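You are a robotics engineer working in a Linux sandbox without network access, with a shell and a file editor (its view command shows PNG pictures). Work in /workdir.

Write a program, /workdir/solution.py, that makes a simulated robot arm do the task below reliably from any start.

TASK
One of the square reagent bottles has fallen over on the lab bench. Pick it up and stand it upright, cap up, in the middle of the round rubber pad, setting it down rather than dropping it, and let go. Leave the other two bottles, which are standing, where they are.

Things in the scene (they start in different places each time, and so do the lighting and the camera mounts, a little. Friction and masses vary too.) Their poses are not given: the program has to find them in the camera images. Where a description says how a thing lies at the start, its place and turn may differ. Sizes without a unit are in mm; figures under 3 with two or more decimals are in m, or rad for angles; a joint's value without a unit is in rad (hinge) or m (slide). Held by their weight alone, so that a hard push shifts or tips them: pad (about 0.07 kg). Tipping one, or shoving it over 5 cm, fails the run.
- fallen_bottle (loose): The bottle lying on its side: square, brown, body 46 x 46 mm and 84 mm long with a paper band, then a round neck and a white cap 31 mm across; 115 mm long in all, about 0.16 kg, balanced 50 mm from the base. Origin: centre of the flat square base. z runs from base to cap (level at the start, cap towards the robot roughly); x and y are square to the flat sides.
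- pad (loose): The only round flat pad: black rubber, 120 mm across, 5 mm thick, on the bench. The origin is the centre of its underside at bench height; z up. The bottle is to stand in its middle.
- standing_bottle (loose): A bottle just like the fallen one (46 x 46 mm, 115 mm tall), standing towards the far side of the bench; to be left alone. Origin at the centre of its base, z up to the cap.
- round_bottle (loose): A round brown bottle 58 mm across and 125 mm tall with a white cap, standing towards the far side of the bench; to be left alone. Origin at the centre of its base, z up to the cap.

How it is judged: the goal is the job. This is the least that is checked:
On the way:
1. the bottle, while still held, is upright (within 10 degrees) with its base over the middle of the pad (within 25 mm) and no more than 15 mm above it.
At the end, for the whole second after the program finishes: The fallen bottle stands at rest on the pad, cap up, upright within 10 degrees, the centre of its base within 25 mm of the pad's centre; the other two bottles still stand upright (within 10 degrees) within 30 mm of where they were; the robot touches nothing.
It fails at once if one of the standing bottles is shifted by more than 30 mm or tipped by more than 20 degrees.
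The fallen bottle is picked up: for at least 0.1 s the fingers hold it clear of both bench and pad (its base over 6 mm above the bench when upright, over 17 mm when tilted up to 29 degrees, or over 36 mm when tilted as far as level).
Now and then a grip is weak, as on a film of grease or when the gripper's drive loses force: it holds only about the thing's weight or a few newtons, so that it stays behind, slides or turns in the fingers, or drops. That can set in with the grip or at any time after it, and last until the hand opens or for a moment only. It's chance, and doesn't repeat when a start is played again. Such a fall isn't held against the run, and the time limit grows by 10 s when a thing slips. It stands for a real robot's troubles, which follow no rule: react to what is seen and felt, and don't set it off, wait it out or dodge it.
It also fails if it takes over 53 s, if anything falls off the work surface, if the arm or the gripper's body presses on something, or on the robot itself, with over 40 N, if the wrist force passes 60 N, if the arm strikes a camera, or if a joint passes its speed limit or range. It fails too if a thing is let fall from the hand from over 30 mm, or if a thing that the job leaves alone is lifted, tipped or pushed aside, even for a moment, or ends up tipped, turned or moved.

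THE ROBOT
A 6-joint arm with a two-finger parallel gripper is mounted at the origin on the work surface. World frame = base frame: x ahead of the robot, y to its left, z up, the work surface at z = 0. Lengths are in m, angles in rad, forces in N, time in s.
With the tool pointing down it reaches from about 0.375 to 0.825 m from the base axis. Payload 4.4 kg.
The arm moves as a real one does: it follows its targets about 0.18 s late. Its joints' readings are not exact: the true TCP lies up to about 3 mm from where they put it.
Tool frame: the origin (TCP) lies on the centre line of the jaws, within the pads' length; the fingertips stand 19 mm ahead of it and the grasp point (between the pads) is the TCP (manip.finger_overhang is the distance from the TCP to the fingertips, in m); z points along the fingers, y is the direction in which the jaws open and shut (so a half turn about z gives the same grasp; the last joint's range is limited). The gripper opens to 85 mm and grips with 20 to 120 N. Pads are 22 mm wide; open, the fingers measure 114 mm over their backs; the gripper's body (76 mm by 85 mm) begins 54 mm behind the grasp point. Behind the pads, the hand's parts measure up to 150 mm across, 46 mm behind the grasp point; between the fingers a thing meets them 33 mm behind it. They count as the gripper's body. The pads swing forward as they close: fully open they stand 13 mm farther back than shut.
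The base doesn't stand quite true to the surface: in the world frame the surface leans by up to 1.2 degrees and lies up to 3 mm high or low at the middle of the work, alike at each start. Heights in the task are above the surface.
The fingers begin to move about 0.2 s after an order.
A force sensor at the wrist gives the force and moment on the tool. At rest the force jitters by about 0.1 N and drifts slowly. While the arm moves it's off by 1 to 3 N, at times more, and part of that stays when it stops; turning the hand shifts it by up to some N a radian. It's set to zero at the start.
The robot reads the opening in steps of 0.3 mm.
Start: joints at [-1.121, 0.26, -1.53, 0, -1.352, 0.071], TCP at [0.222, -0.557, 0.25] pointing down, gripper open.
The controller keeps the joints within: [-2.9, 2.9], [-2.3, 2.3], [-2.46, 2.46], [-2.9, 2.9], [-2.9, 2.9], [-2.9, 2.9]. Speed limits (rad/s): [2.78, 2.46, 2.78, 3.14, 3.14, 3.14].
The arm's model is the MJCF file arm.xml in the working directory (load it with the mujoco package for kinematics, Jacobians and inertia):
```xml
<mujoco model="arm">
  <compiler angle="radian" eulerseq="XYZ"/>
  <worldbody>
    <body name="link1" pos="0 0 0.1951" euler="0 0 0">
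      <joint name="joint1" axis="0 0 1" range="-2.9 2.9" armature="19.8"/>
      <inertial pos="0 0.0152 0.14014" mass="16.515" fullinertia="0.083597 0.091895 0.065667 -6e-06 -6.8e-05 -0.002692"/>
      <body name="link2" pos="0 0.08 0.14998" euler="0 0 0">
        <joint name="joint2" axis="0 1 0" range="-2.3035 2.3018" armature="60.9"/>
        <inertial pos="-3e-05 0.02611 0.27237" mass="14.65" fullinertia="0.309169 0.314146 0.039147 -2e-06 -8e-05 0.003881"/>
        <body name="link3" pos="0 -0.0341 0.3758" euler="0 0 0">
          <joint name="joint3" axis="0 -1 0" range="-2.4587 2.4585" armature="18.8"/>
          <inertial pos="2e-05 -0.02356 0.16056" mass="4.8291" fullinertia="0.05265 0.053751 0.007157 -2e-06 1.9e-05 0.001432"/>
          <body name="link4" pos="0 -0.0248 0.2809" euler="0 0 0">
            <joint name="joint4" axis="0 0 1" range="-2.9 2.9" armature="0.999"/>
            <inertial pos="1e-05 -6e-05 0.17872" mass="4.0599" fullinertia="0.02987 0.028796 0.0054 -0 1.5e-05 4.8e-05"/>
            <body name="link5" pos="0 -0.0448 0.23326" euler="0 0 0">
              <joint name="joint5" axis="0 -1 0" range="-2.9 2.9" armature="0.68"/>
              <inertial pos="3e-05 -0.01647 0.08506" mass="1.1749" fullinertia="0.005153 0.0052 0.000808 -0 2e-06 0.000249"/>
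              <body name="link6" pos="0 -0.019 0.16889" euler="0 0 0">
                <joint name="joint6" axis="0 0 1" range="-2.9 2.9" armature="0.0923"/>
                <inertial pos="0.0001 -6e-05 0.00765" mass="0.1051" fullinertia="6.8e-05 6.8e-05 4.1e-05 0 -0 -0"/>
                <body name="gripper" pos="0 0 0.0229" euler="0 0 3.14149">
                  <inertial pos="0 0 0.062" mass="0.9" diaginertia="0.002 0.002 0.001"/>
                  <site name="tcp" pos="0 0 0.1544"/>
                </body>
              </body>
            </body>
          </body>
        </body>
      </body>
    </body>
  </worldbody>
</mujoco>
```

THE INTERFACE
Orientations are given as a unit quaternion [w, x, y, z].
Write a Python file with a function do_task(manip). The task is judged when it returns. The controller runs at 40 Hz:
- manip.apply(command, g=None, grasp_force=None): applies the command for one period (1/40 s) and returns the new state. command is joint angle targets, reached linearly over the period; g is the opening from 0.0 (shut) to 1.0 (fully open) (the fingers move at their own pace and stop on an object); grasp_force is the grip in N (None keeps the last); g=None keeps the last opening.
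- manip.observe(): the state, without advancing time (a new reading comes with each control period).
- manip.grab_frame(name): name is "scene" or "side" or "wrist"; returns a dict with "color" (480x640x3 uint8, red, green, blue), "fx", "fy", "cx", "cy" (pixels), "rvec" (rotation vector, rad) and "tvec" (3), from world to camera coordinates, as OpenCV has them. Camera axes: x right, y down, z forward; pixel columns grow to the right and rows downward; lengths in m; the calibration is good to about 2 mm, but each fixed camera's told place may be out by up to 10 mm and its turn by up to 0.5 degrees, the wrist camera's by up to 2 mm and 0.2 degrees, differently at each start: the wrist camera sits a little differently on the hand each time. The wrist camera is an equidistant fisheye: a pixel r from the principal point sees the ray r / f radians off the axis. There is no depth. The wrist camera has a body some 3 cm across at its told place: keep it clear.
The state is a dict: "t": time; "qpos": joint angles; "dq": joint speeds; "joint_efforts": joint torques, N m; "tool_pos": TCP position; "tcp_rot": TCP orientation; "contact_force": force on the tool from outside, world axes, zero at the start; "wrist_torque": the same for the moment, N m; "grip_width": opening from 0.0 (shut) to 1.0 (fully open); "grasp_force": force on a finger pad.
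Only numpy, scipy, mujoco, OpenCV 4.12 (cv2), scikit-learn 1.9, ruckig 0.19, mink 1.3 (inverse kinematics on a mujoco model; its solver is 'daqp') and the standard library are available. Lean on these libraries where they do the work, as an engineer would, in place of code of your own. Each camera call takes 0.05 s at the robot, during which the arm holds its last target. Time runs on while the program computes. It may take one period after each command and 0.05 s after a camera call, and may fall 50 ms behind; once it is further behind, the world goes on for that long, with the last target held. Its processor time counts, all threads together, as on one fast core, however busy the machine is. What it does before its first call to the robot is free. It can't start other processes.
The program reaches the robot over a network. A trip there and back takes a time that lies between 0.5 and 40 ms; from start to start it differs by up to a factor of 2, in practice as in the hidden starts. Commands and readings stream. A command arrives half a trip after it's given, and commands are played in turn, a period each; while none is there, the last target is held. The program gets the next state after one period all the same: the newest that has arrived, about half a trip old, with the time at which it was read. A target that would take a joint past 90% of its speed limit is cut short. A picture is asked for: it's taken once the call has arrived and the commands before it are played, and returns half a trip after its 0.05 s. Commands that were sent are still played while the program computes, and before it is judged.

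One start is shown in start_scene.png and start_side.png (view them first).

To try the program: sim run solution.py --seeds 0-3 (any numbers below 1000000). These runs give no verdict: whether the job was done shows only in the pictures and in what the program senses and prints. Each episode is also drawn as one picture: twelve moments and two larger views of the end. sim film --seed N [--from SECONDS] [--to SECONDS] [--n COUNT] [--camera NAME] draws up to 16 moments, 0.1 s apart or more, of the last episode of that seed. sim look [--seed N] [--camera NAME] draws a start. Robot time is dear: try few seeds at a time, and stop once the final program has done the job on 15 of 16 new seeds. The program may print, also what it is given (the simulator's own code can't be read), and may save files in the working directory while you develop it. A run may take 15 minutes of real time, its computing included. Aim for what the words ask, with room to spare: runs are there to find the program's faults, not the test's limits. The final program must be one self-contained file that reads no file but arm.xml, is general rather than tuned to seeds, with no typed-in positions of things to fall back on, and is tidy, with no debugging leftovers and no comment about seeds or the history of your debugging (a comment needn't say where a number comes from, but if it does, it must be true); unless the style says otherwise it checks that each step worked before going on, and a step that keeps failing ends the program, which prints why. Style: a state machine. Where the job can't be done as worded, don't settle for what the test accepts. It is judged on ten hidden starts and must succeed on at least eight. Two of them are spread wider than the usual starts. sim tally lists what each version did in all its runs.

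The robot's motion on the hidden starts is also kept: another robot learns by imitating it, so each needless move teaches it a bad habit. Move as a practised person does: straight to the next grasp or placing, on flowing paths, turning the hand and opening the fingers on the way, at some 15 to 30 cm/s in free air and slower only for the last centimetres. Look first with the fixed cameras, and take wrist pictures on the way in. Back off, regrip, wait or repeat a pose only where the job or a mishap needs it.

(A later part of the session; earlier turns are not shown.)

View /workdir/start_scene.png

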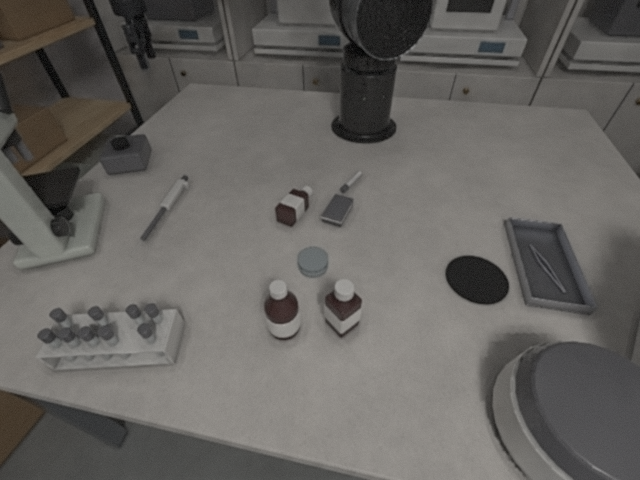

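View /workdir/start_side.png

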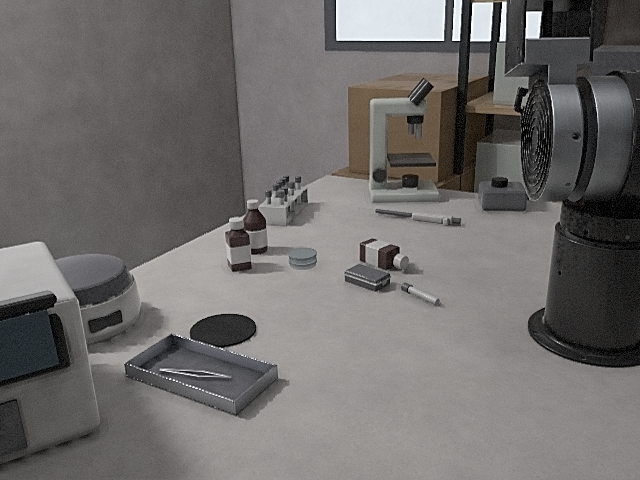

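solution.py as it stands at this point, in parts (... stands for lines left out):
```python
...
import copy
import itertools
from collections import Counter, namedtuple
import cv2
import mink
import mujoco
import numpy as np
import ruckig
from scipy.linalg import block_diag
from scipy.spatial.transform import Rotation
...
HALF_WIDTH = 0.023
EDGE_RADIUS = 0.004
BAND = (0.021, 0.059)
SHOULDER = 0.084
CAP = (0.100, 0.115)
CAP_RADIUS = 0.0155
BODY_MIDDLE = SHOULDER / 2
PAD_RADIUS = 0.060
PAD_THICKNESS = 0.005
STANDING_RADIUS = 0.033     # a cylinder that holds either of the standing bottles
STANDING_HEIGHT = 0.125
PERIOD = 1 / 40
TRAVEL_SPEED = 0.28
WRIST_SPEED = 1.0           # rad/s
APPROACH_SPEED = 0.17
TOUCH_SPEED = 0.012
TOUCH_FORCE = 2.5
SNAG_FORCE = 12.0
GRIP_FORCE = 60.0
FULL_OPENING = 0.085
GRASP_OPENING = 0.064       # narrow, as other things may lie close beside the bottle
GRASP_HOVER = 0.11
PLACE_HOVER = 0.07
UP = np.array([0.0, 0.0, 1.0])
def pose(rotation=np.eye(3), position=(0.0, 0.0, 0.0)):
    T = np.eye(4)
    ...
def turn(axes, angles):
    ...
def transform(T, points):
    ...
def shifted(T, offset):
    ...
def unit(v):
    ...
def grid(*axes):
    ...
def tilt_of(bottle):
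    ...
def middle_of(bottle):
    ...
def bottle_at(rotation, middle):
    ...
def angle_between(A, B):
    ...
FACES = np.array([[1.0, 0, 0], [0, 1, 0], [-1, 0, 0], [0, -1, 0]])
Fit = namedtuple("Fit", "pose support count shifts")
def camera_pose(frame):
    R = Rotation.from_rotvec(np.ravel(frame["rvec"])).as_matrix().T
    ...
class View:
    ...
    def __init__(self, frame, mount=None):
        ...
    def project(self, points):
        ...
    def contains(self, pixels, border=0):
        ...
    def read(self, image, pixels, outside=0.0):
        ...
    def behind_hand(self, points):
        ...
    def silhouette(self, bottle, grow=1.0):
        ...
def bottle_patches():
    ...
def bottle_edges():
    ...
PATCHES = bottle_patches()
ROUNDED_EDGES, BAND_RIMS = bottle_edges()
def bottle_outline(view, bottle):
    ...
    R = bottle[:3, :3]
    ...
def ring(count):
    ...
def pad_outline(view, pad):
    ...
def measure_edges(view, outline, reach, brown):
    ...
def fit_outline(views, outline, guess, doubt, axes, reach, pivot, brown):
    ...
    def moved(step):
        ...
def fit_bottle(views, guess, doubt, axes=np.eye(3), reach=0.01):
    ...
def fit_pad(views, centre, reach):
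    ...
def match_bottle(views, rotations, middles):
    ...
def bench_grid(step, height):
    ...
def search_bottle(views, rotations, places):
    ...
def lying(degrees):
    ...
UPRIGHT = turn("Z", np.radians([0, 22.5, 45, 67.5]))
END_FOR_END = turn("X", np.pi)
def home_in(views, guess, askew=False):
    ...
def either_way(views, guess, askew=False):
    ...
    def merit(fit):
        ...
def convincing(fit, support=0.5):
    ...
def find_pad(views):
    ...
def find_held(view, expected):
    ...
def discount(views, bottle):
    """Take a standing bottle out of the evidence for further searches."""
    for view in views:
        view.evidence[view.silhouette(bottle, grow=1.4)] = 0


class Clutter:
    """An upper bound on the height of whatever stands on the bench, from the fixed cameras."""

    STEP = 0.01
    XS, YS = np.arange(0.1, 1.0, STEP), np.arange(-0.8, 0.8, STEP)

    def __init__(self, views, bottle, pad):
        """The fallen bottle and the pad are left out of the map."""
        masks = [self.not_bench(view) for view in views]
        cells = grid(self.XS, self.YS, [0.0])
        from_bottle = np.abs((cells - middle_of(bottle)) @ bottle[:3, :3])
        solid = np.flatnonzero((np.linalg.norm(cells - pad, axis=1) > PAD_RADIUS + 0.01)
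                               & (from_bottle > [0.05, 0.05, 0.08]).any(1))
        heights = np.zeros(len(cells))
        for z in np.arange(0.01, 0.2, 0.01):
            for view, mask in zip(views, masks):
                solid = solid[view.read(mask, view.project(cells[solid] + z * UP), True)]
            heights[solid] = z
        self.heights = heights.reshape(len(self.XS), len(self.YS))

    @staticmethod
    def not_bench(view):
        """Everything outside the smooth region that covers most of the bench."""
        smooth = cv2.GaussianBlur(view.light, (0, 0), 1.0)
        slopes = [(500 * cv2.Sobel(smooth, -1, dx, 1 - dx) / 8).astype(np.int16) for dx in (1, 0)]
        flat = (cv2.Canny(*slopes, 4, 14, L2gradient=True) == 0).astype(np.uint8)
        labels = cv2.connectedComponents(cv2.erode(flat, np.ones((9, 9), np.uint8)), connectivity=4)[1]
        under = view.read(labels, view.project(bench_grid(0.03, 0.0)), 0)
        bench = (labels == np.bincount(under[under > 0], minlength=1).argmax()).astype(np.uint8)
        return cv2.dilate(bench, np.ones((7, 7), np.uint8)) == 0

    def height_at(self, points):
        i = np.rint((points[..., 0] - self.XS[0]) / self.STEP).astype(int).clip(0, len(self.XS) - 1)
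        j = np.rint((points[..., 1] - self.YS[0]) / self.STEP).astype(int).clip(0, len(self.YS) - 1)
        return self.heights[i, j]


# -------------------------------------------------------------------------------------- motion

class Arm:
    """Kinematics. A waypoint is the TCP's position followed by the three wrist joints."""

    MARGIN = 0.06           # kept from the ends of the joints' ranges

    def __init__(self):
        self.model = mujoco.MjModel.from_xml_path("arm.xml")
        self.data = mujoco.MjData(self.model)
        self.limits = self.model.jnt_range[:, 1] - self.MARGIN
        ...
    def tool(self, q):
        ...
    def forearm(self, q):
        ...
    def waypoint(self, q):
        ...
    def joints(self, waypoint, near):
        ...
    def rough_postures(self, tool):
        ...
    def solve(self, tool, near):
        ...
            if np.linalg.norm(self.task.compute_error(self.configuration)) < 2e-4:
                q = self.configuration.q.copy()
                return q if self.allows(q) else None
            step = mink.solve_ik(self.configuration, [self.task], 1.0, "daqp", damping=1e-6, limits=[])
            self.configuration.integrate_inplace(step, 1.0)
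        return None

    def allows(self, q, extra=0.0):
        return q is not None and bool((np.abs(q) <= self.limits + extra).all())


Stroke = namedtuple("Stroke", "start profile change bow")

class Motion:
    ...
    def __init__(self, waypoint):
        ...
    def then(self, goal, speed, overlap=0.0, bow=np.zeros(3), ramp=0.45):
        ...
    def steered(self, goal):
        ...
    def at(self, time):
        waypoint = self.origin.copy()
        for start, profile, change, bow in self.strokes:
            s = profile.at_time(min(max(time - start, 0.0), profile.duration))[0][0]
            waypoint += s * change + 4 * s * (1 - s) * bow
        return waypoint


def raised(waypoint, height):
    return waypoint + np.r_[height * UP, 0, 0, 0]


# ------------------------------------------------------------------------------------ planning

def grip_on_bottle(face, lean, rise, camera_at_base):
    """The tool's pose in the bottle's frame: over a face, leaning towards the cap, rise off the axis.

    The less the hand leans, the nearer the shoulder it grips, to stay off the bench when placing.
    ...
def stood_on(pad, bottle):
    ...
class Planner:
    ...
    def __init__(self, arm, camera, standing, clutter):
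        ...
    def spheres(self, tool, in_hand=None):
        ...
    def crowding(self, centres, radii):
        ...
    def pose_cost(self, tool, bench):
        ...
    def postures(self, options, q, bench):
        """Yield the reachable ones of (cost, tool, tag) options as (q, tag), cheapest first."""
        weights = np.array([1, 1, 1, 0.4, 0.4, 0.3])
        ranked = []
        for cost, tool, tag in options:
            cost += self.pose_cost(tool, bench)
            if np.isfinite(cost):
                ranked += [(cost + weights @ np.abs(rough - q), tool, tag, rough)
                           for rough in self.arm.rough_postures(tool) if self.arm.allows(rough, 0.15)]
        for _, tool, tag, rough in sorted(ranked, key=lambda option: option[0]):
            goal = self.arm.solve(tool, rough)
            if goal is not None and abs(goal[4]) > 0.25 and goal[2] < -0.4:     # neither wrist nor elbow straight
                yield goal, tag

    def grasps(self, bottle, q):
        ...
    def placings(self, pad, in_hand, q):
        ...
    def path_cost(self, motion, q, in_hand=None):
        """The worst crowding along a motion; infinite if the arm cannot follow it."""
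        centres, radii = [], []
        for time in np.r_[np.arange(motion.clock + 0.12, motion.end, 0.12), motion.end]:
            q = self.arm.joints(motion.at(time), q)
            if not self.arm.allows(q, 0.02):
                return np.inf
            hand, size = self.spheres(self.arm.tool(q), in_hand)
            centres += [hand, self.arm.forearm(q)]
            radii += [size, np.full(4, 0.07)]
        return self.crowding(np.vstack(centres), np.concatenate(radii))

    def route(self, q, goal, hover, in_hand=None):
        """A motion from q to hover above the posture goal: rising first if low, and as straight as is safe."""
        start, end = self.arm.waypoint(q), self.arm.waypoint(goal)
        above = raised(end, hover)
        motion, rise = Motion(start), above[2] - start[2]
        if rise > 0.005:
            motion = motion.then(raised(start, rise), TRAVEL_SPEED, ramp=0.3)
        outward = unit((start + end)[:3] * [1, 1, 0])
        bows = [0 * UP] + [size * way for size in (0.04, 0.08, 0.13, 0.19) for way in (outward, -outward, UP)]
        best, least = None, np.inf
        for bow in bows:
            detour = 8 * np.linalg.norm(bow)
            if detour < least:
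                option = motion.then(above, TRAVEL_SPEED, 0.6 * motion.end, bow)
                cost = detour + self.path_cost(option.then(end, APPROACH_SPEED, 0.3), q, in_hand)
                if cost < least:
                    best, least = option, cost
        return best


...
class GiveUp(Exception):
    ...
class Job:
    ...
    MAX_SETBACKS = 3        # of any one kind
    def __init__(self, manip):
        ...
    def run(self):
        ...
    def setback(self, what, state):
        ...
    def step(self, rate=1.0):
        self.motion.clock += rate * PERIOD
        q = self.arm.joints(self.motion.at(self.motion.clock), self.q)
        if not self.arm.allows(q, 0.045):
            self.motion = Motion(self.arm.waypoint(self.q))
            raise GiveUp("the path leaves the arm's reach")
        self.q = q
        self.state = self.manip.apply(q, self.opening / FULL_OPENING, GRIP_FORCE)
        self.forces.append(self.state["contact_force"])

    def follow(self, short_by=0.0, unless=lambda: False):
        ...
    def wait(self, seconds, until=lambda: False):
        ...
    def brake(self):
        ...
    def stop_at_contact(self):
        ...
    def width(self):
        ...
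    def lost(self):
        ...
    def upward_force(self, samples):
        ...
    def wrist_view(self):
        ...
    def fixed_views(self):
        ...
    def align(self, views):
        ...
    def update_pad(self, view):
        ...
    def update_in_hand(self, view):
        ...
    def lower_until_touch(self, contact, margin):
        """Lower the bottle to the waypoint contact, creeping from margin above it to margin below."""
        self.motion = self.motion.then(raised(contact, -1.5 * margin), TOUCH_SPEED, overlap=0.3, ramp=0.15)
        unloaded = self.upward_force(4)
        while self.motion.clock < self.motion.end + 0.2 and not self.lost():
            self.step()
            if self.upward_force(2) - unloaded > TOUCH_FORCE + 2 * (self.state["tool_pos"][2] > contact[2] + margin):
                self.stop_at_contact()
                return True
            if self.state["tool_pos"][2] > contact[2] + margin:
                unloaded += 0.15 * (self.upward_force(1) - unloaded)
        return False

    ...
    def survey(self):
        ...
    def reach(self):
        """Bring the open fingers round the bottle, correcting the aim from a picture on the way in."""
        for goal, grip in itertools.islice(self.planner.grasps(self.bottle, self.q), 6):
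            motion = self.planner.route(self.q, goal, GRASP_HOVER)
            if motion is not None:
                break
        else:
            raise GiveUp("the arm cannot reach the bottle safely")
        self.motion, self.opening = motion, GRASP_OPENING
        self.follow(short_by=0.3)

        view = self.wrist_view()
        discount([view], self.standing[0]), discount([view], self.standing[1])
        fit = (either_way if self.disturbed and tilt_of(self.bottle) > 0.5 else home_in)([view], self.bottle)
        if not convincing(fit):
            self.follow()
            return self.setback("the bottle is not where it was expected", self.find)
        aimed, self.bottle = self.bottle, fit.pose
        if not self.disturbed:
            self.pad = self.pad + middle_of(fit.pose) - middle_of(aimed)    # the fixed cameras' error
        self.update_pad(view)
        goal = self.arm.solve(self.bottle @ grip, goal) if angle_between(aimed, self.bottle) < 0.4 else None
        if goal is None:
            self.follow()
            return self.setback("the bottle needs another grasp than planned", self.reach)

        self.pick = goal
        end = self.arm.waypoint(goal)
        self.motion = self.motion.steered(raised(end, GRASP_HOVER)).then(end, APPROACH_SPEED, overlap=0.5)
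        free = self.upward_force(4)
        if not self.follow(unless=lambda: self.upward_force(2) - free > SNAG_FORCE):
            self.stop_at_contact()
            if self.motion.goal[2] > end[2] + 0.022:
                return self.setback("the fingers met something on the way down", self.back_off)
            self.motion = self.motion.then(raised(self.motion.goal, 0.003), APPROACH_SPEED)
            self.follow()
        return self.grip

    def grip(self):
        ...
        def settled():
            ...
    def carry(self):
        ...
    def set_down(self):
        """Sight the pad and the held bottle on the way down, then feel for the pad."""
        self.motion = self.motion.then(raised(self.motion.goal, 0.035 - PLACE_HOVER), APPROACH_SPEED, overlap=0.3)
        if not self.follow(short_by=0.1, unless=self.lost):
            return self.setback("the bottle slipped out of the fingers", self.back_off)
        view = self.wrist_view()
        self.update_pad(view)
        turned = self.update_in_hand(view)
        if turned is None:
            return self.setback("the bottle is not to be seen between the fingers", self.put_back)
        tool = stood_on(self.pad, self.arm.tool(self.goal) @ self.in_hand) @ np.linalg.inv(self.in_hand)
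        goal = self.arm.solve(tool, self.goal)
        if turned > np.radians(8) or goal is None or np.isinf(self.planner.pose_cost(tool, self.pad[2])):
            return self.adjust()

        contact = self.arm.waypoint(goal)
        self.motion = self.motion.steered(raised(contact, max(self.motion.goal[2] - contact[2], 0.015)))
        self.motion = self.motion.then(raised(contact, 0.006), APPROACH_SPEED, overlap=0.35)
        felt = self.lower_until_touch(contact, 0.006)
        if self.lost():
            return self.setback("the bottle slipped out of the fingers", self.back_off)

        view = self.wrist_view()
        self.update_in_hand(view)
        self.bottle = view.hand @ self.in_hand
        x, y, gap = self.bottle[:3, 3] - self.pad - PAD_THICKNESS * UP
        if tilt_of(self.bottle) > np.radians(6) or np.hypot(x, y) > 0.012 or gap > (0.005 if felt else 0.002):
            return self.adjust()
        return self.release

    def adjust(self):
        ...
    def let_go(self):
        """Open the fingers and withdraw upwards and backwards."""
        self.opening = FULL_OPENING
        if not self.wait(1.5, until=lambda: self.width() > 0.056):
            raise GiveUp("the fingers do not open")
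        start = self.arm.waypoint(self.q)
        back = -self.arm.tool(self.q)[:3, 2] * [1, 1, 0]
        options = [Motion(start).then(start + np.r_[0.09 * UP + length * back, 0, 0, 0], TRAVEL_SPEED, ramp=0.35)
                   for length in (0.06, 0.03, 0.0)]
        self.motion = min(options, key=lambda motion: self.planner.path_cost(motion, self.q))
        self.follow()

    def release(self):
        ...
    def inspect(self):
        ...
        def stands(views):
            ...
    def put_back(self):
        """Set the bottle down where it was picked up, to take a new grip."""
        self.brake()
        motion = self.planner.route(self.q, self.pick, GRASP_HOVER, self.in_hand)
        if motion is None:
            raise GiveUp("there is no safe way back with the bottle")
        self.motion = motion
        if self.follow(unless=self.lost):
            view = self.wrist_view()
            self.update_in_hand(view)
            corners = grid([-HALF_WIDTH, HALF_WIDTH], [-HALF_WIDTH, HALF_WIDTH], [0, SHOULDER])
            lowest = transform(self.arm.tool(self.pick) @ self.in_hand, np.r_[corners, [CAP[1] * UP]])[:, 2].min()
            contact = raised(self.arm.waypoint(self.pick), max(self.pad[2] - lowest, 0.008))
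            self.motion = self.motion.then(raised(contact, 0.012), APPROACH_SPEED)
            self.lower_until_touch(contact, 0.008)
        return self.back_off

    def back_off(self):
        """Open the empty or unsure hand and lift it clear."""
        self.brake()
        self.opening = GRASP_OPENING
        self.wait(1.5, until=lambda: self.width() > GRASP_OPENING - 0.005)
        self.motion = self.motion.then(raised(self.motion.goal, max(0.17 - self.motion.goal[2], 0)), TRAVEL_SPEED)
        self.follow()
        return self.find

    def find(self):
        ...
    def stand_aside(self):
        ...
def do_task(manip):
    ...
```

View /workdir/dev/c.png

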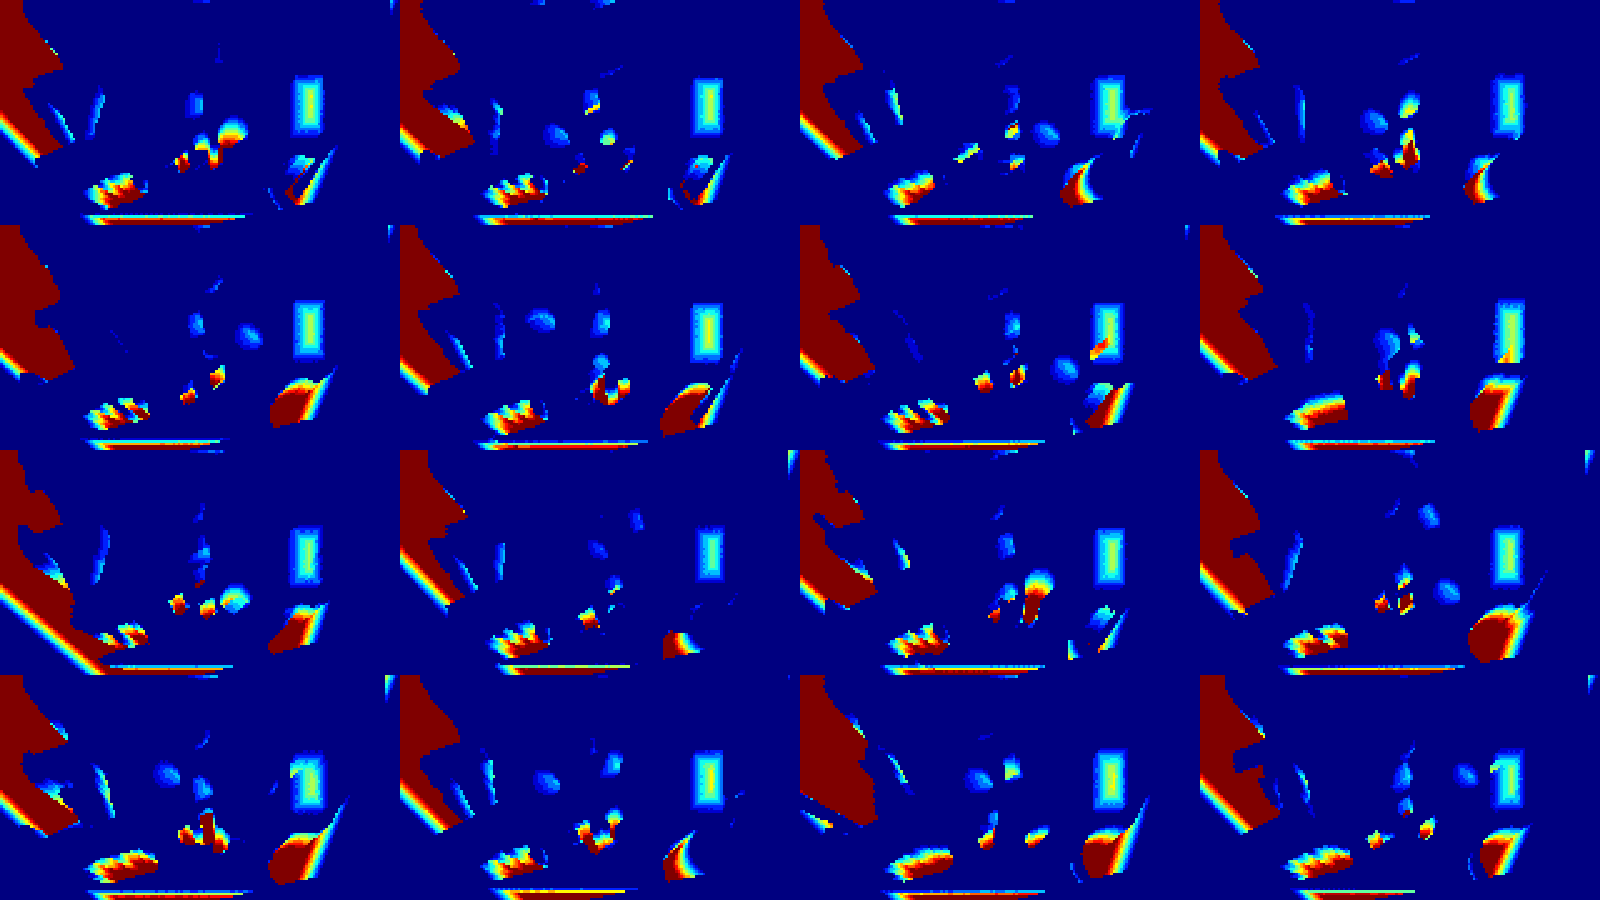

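```bash
cd /workdir; python - <<'E'
s=open('solution.py').read()
def rep(a,b,n=1):
    global s
    assert s.count(a)>=1,a
    s=s.replace(a,b)
rep('''def raised(waypoint, height):
    return waypoint + np.r_[height * UP, 0, 0, 0]


''','')
rep('''    def allows(self, q, extra=0.0):''','''    def offset(self, q, shift):
        """The waypoint a given shift from the posture q, with the hand turned the same way if it can be."""
        tool = shifted(self.tool(q), shift)
        moved = self.solve(tool, q)
        level = moved is not None and np.abs(moved - q).max() < 0.1 + 6 * np.linalg.norm(shift)
        return np.r_[tool[:3, 3], (moved if level else q)[3:]]

    def allows(self, q, extra=0.0):''')
rep("MARGIN = 0.06 ","MARGIN = 0.05 ")
rep("if goal is not None and abs(goal[4]) > 0.25 and goal[2] < -0.4:     # neither wrist nor elbow straight",
"# Leave room for later corrections, with neither the wrist nor the elbow straight.\n            if self.arm.allows(goal, -0.04) and abs(goal[4]) > 0.25 and goal[2] < -0.4:")
rep("above = raised(end, hover)","above = self.arm.offset(goal, hover * UP)")
rep("motion.then(raised(start, rise), TRAVEL_SPEED, ramp=0.3)","motion.then(self.arm.offset(q, rise * UP), TRAVEL_SPEED, ramp=0.3)")
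rep("self.arm.allows(q, 0.02)","self.arm.allows(q, 0.005)")
rep("self.arm.allows(q, 0.045)","self.arm.allows(q, 0.04)")
rep('''"""Lower the bottle to the waypoint contact, creeping from margin above it to margin below."""
        self.motion = self.motion.then(raised(contact, -1.5 * margin), TOUCH_SPEED, overlap=0.3, ramp=0.15)
        unloaded = self.upward_force(4)
        while self.motion.clock < self.motion.end + 0.2 and not self.lost():
            self.step()
            if self.upward_force(2) - unloaded > TOUCH_FORCE + 2 * (self.state["tool_pos"][2] > contact[2] + margin):
                self.stop_at_contact()
                return True
            if self.state["tool_pos"][2] > contact[2] + margin:
''','''"""Lower the bottle until it is felt to rest, creeping within margin of the posture contact."""
        near, beyond = (self.arm.offset(contact, height * UP) for height in (margin, -margin))
        self.motion = self.motion.then(near, APPROACH_SPEED, overlap=0.35)
        self.motion = self.motion.then(beyond, TOUCH_SPEED, overlap=0.15, ramp=0.15)
        unloaded = self.upward_force(4)
        while self.motion.clock < self.motion.end + 0.3 and not self.lost():
            self.step()
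            early = self.state["tool_pos"][2] > near[2]
            if self.upward_force(2) - unloaded > TOUCH_FORCE * (2 if early else 1):
                self.stop_at_contact()
                return True
            if early:
''')
rep("self.motion.steered(raised(end, GRASP_HOVER)).then(end, APPROACH_SPEED, overlap=0.5)","self.motion.steered(self.arm.offset(goal, GRASP_HOVER * UP))\n        self.motion = self.motion.then(end, APPROACH_SPEED, overlap=0.5)")
rep("self.motion.then(raised(self.motion.goal, 0.003), APPROACH_SPEED)","self.motion.then(self.arm.offset(self.q, 0.003 * UP), APPROACH_SPEED)")
rep("self.motion.then(raised(self.motion.goal, 0.035 - PLACE_HOVER), APPROACH_SPEED, overlap=0.3)","self.motion.then(self.arm.offset(self.goal, 0.035 * UP), APPROACH_SPEED, overlap=0.3)")
rep('''        contact = self.arm.waypoint(goal)
        self.motion = self.motion.steered(raised(contact, max(self.motion.goal[2] - contact[2], 0.015)))
        self.motion = self.motion.then(raised(contact, 0.006), APPROACH_SPEED, overlap=0.35)
        felt = self.lower_until_touch(contact, 0.006)
''','''        self.motion = self.motion.steered(self.arm.offset(goal, max(self.motion.goal[2] - tool[2, 3], 0.015) * UP))
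        felt = self.lower_until_touch(goal, 0.006)
''')
rep("Motion(start).then(start + np.r_[0.09 * UP + length * back, 0, 0, 0], TRAVEL_SPEED, ramp=0.35)","Motion(start).then(self.arm.offset(self.q, 0.09 * UP + length * back), TRAVEL_SPEED, ramp=0.35)")
rep('''            contact = raised(self.arm.waypoint(self.pick), max(self.pad[2] - lowest, 0.008))
            self.motion = self.motion.then(raised(contact, 0.012), APPROACH_SPEED)
            self.lower_until_touch(contact, 0.008)
''','''            contact = self.arm.offset(self.pick, max(self.pad[2] - lowest, 0.008) * UP)
            self.lower_until_touch(self.arm.joints(contact, self.pick), 0.01)
''')
rep("self.motion.then(raised(self.motion.goal, max(0.17 - self.motion.goal[2], 0)), TRAVEL_SPEED)","self.motion.then(self.arm.offset(self.q, max(0.17 - self.motion.goal[2], 0) * UP), TRAVEL_SPEED)")
open('solution.py','w').write(s)
E
grep -n raised solution.py; OMP_NUM_THREADS=1 python dev/t1.py
```

View /workdir/dev/c.png

```text
0 [0.61 0.13] [ 0.53 -0.14] [ 0.73  0.07  0.74 -0.07] flipok True lean 30 [-0.36  0.13 -2.24  0.64 -0.37 -1.01] [-0.26  0.4  -2.15  1.75 -0.81  0.69] [0.27 0.04 0.04]
     bow [0. 0. 0.] 2.5 [0. 0. 0.] 2.7 cost 0.0 0.0 0.0
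1 [ 0.64 -0.2 ] [0.62 0.26] [ 0.72  0.1   0.74 -0.09] flipok True lean 30 [ 0.66  0.46 -1.95 -0.84 -0.58  1.65] [-0.18  0.45 -2.29 -2.42 -0.71 -0.3 ] [0.28 0.05 0.18]
     bow [0. 0. 0.] 3.9 [0.   0.   0.08] 2.9 cost 0.0 0.01 1.11
2 [0.63 0.17] [ 0.54 -0.05] [ 0.71 -0.1   0.75  0.07] flipok True lean 25 [ 0.05  0.08 -2.37 -0.36 -0.29  0.58] [-0.04  0.41 -2.31  2.62 -0.76  0.22] [0.25 0.05 0.05]
     bow [0. 0. 0.] 2.8 [0. 0. 0.] 3.7 cost 1.48 0.0 0.0
3 [ 0.58 -0.12] [0.43 0.26] [ 0.75  0.05  0.77 -0.07] flipok True lean 20 [ 0.83  0.08 -2.34 -0.51 -0.54  1.27] [ 0.28  0.5  -2.21  1.17  1.01  2.72] [0.25 0.08 0.08]
     bow [ 0.07 -0.03  0.  ] 3.8 [0.13 0.02 0.  ] 3.1 cost 0.0 0.0 0.05
4 [0.54 0.18] [ 0.48 -0.14] [ 0.7   0.07  0.76 -0.04] flipok True lean 20 [-0.24  0.01 -2.35  0.13 -0.45 -0.26] [-0.31  0.49 -2.22  1.77 -1.09  0.45] [0.25 0.05 0.04]
     bow [0. 0. 0.] 2.4 [0. 0. 0.] 2.6 cost 0.0 0.0 0.0
5 [ 0.47 -0.25] [0.62 0.23] [ 0.74  0.09  0.75 -0.01] flipok True lean 30 [ 0.59  0.4  -2.03 -0.88 -0.51  1.59] [ 0.12  0.55 -2.14 -1.22 -1.16 -0.5 ] [0.19 0.04 0.04]
     bow [0. 0. 0.] 3.8 [0. 0. 0.] 3.0 cost 0.0 0.0 0.0
6 [0.67 0.25] [ 0.54 -0.08] [ 0.7   0.07  0.72 -0.07] flipok True lean 25 [ 0.02  0.11 -2.35 -0.55 -0.32  0.9 ] [-0.06  0.59 -1.91  1.81 -0.85  0.7 ] [0.25 0.05 0.1 ]
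     bow [0. 0. 0.] 2.7 [-0.04 -0.01 -0.  ] 3.0 cost 0.0 0.0 0.22
7 [ 0.56 -0.06] [0.47 0.17] [ 0.76  0.03  0.72 -0.06] flipok True lean 15 [ 0.39  0.04 -2.29  0.1  -0.56 -0.28] [ 0.44  0.63 -2.29 -1.77 -1.26 -0.22] [0.25 0.06 0.05]
     bow [ 0.03 -0.02  0.  ] 3.4 [0. 0. 0.] 2.8 cost 0.0 0.52 0.0
8 [0.68 0.14] [ 0.47 -0.09] [ 0.7  -0.09  0.74  0.03] flipok True lean 20 [-0.23 -0.02 -2.36  0.3  -0.5  -0.66] [-0.13  0.53 -2.2   2.54 -0.86  0.25] [0.24 0.05 0.04]
     bow [0. 0. 0.] 2.5 [0. 0. 0.] 3.3 cost 0.0 0.2 0.21
9 [ 0.5  -0.04] [0.54 0.19] [ 0.74 -0.04  0.75  0.07] flipok True lean 30 [ 0.25  0.18 -2.17  0.64 -0.38 -1.01] [ 0.58  0.45 -2.31 -1.31 -1.11 -0.43] [0.19 0.05 0.03]
     bow [ 0.04 -0.02  0.  ] 3.6 [0. 0. 0.] 2.6 cost 1.39 0.0 0.0
10 [0.62 0.15] [ 0.61 -0.28] [ 0.74  0.12  0.73 -0.02] flipok True lean 30 [-0.53  0.4  -1.9   0.62 -0.48 -1.07] [-0.26  0.54 -1.9   1.4  -1.01  0.82] [0.24 0.05 0.07]
     bow [0. 0. 0.] 2.4 [-0.04  0.   -0.  ] 2.9 cost 0.0 0.0 0.0
11 [0.67 0.18] [ 0.5  -0.03] [ 0.71  0.02  0.7  -0.09] flipok True lean 20 [ 0.03  0.01 -2.36 -0.03 -0.42  0.07] [-0.14  0.54 -2.15  2.3  -0.89  0.35] [0.23 0.05 0.04]
     bow [0. 0. 0.] 2.8 [0. 0. 0.] 3.2 cost 0.0 0.0 0.02
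12 [ 0.49 -0.15] [0.54 0.23] [ 0.78  0.07  0.74 -0.06] flipok True lean 15 [ 0.65  0.38 -1.93 -0.35 -0.77  1.47] [ 0.39  0.65 -2.25 -1.47 -1.33 -0.25] [0.23 0.05 0.04]
     bow [0. 0. 0.] 3.7 [0. 0. 0.] 2.8 cost 0.0 0.0 0.0
13 [ 0.52 -0.24] [0.61 0.24] [ 0.76  0.03  0.72 -0.06] flipok True lean 30 [ 0.65  0.43 -2.   -0.85 -0.59  1.69] [ 0.12  0.55 -2.14 -1.37 -1.08 -0.51] [0.23 0.05 0.04]
     bow [0. 0. 0.] 3.8 [0. 0. 0.] 3.1 cost 0.0 0.0 0.0
14 [ 0.52 -0.1 ] [0.63 0.09] [ 0.75  0.12  0.76 -0.05] flipok True lean 30 [ 0.31  0.28 -2.2  -0.92 -0.3   1.33] [ 0.29  0.25 -2.37  1.35  0.84  2.54] [0.24 0.05 0.11]
Traceback (most recent call last):
  File "/workdir/dev/t1.py", line 17, in <module>
    print('     bow',m.strokes[-1].bow[:3],round(m.end,1),m2.strokes[-1].bow[:3],round(m2.end,1),'cost',round(P.pose_cost(j.arm.tool(g),-.005),2),round(P.pose_cost(tp,j.pad[2]),2),round(P.path_cost(m2,g,ih),2))
                                                          ^^^^^^^^^^
AttributeError: 'NoneType' object has no attribute 'strokes'
```

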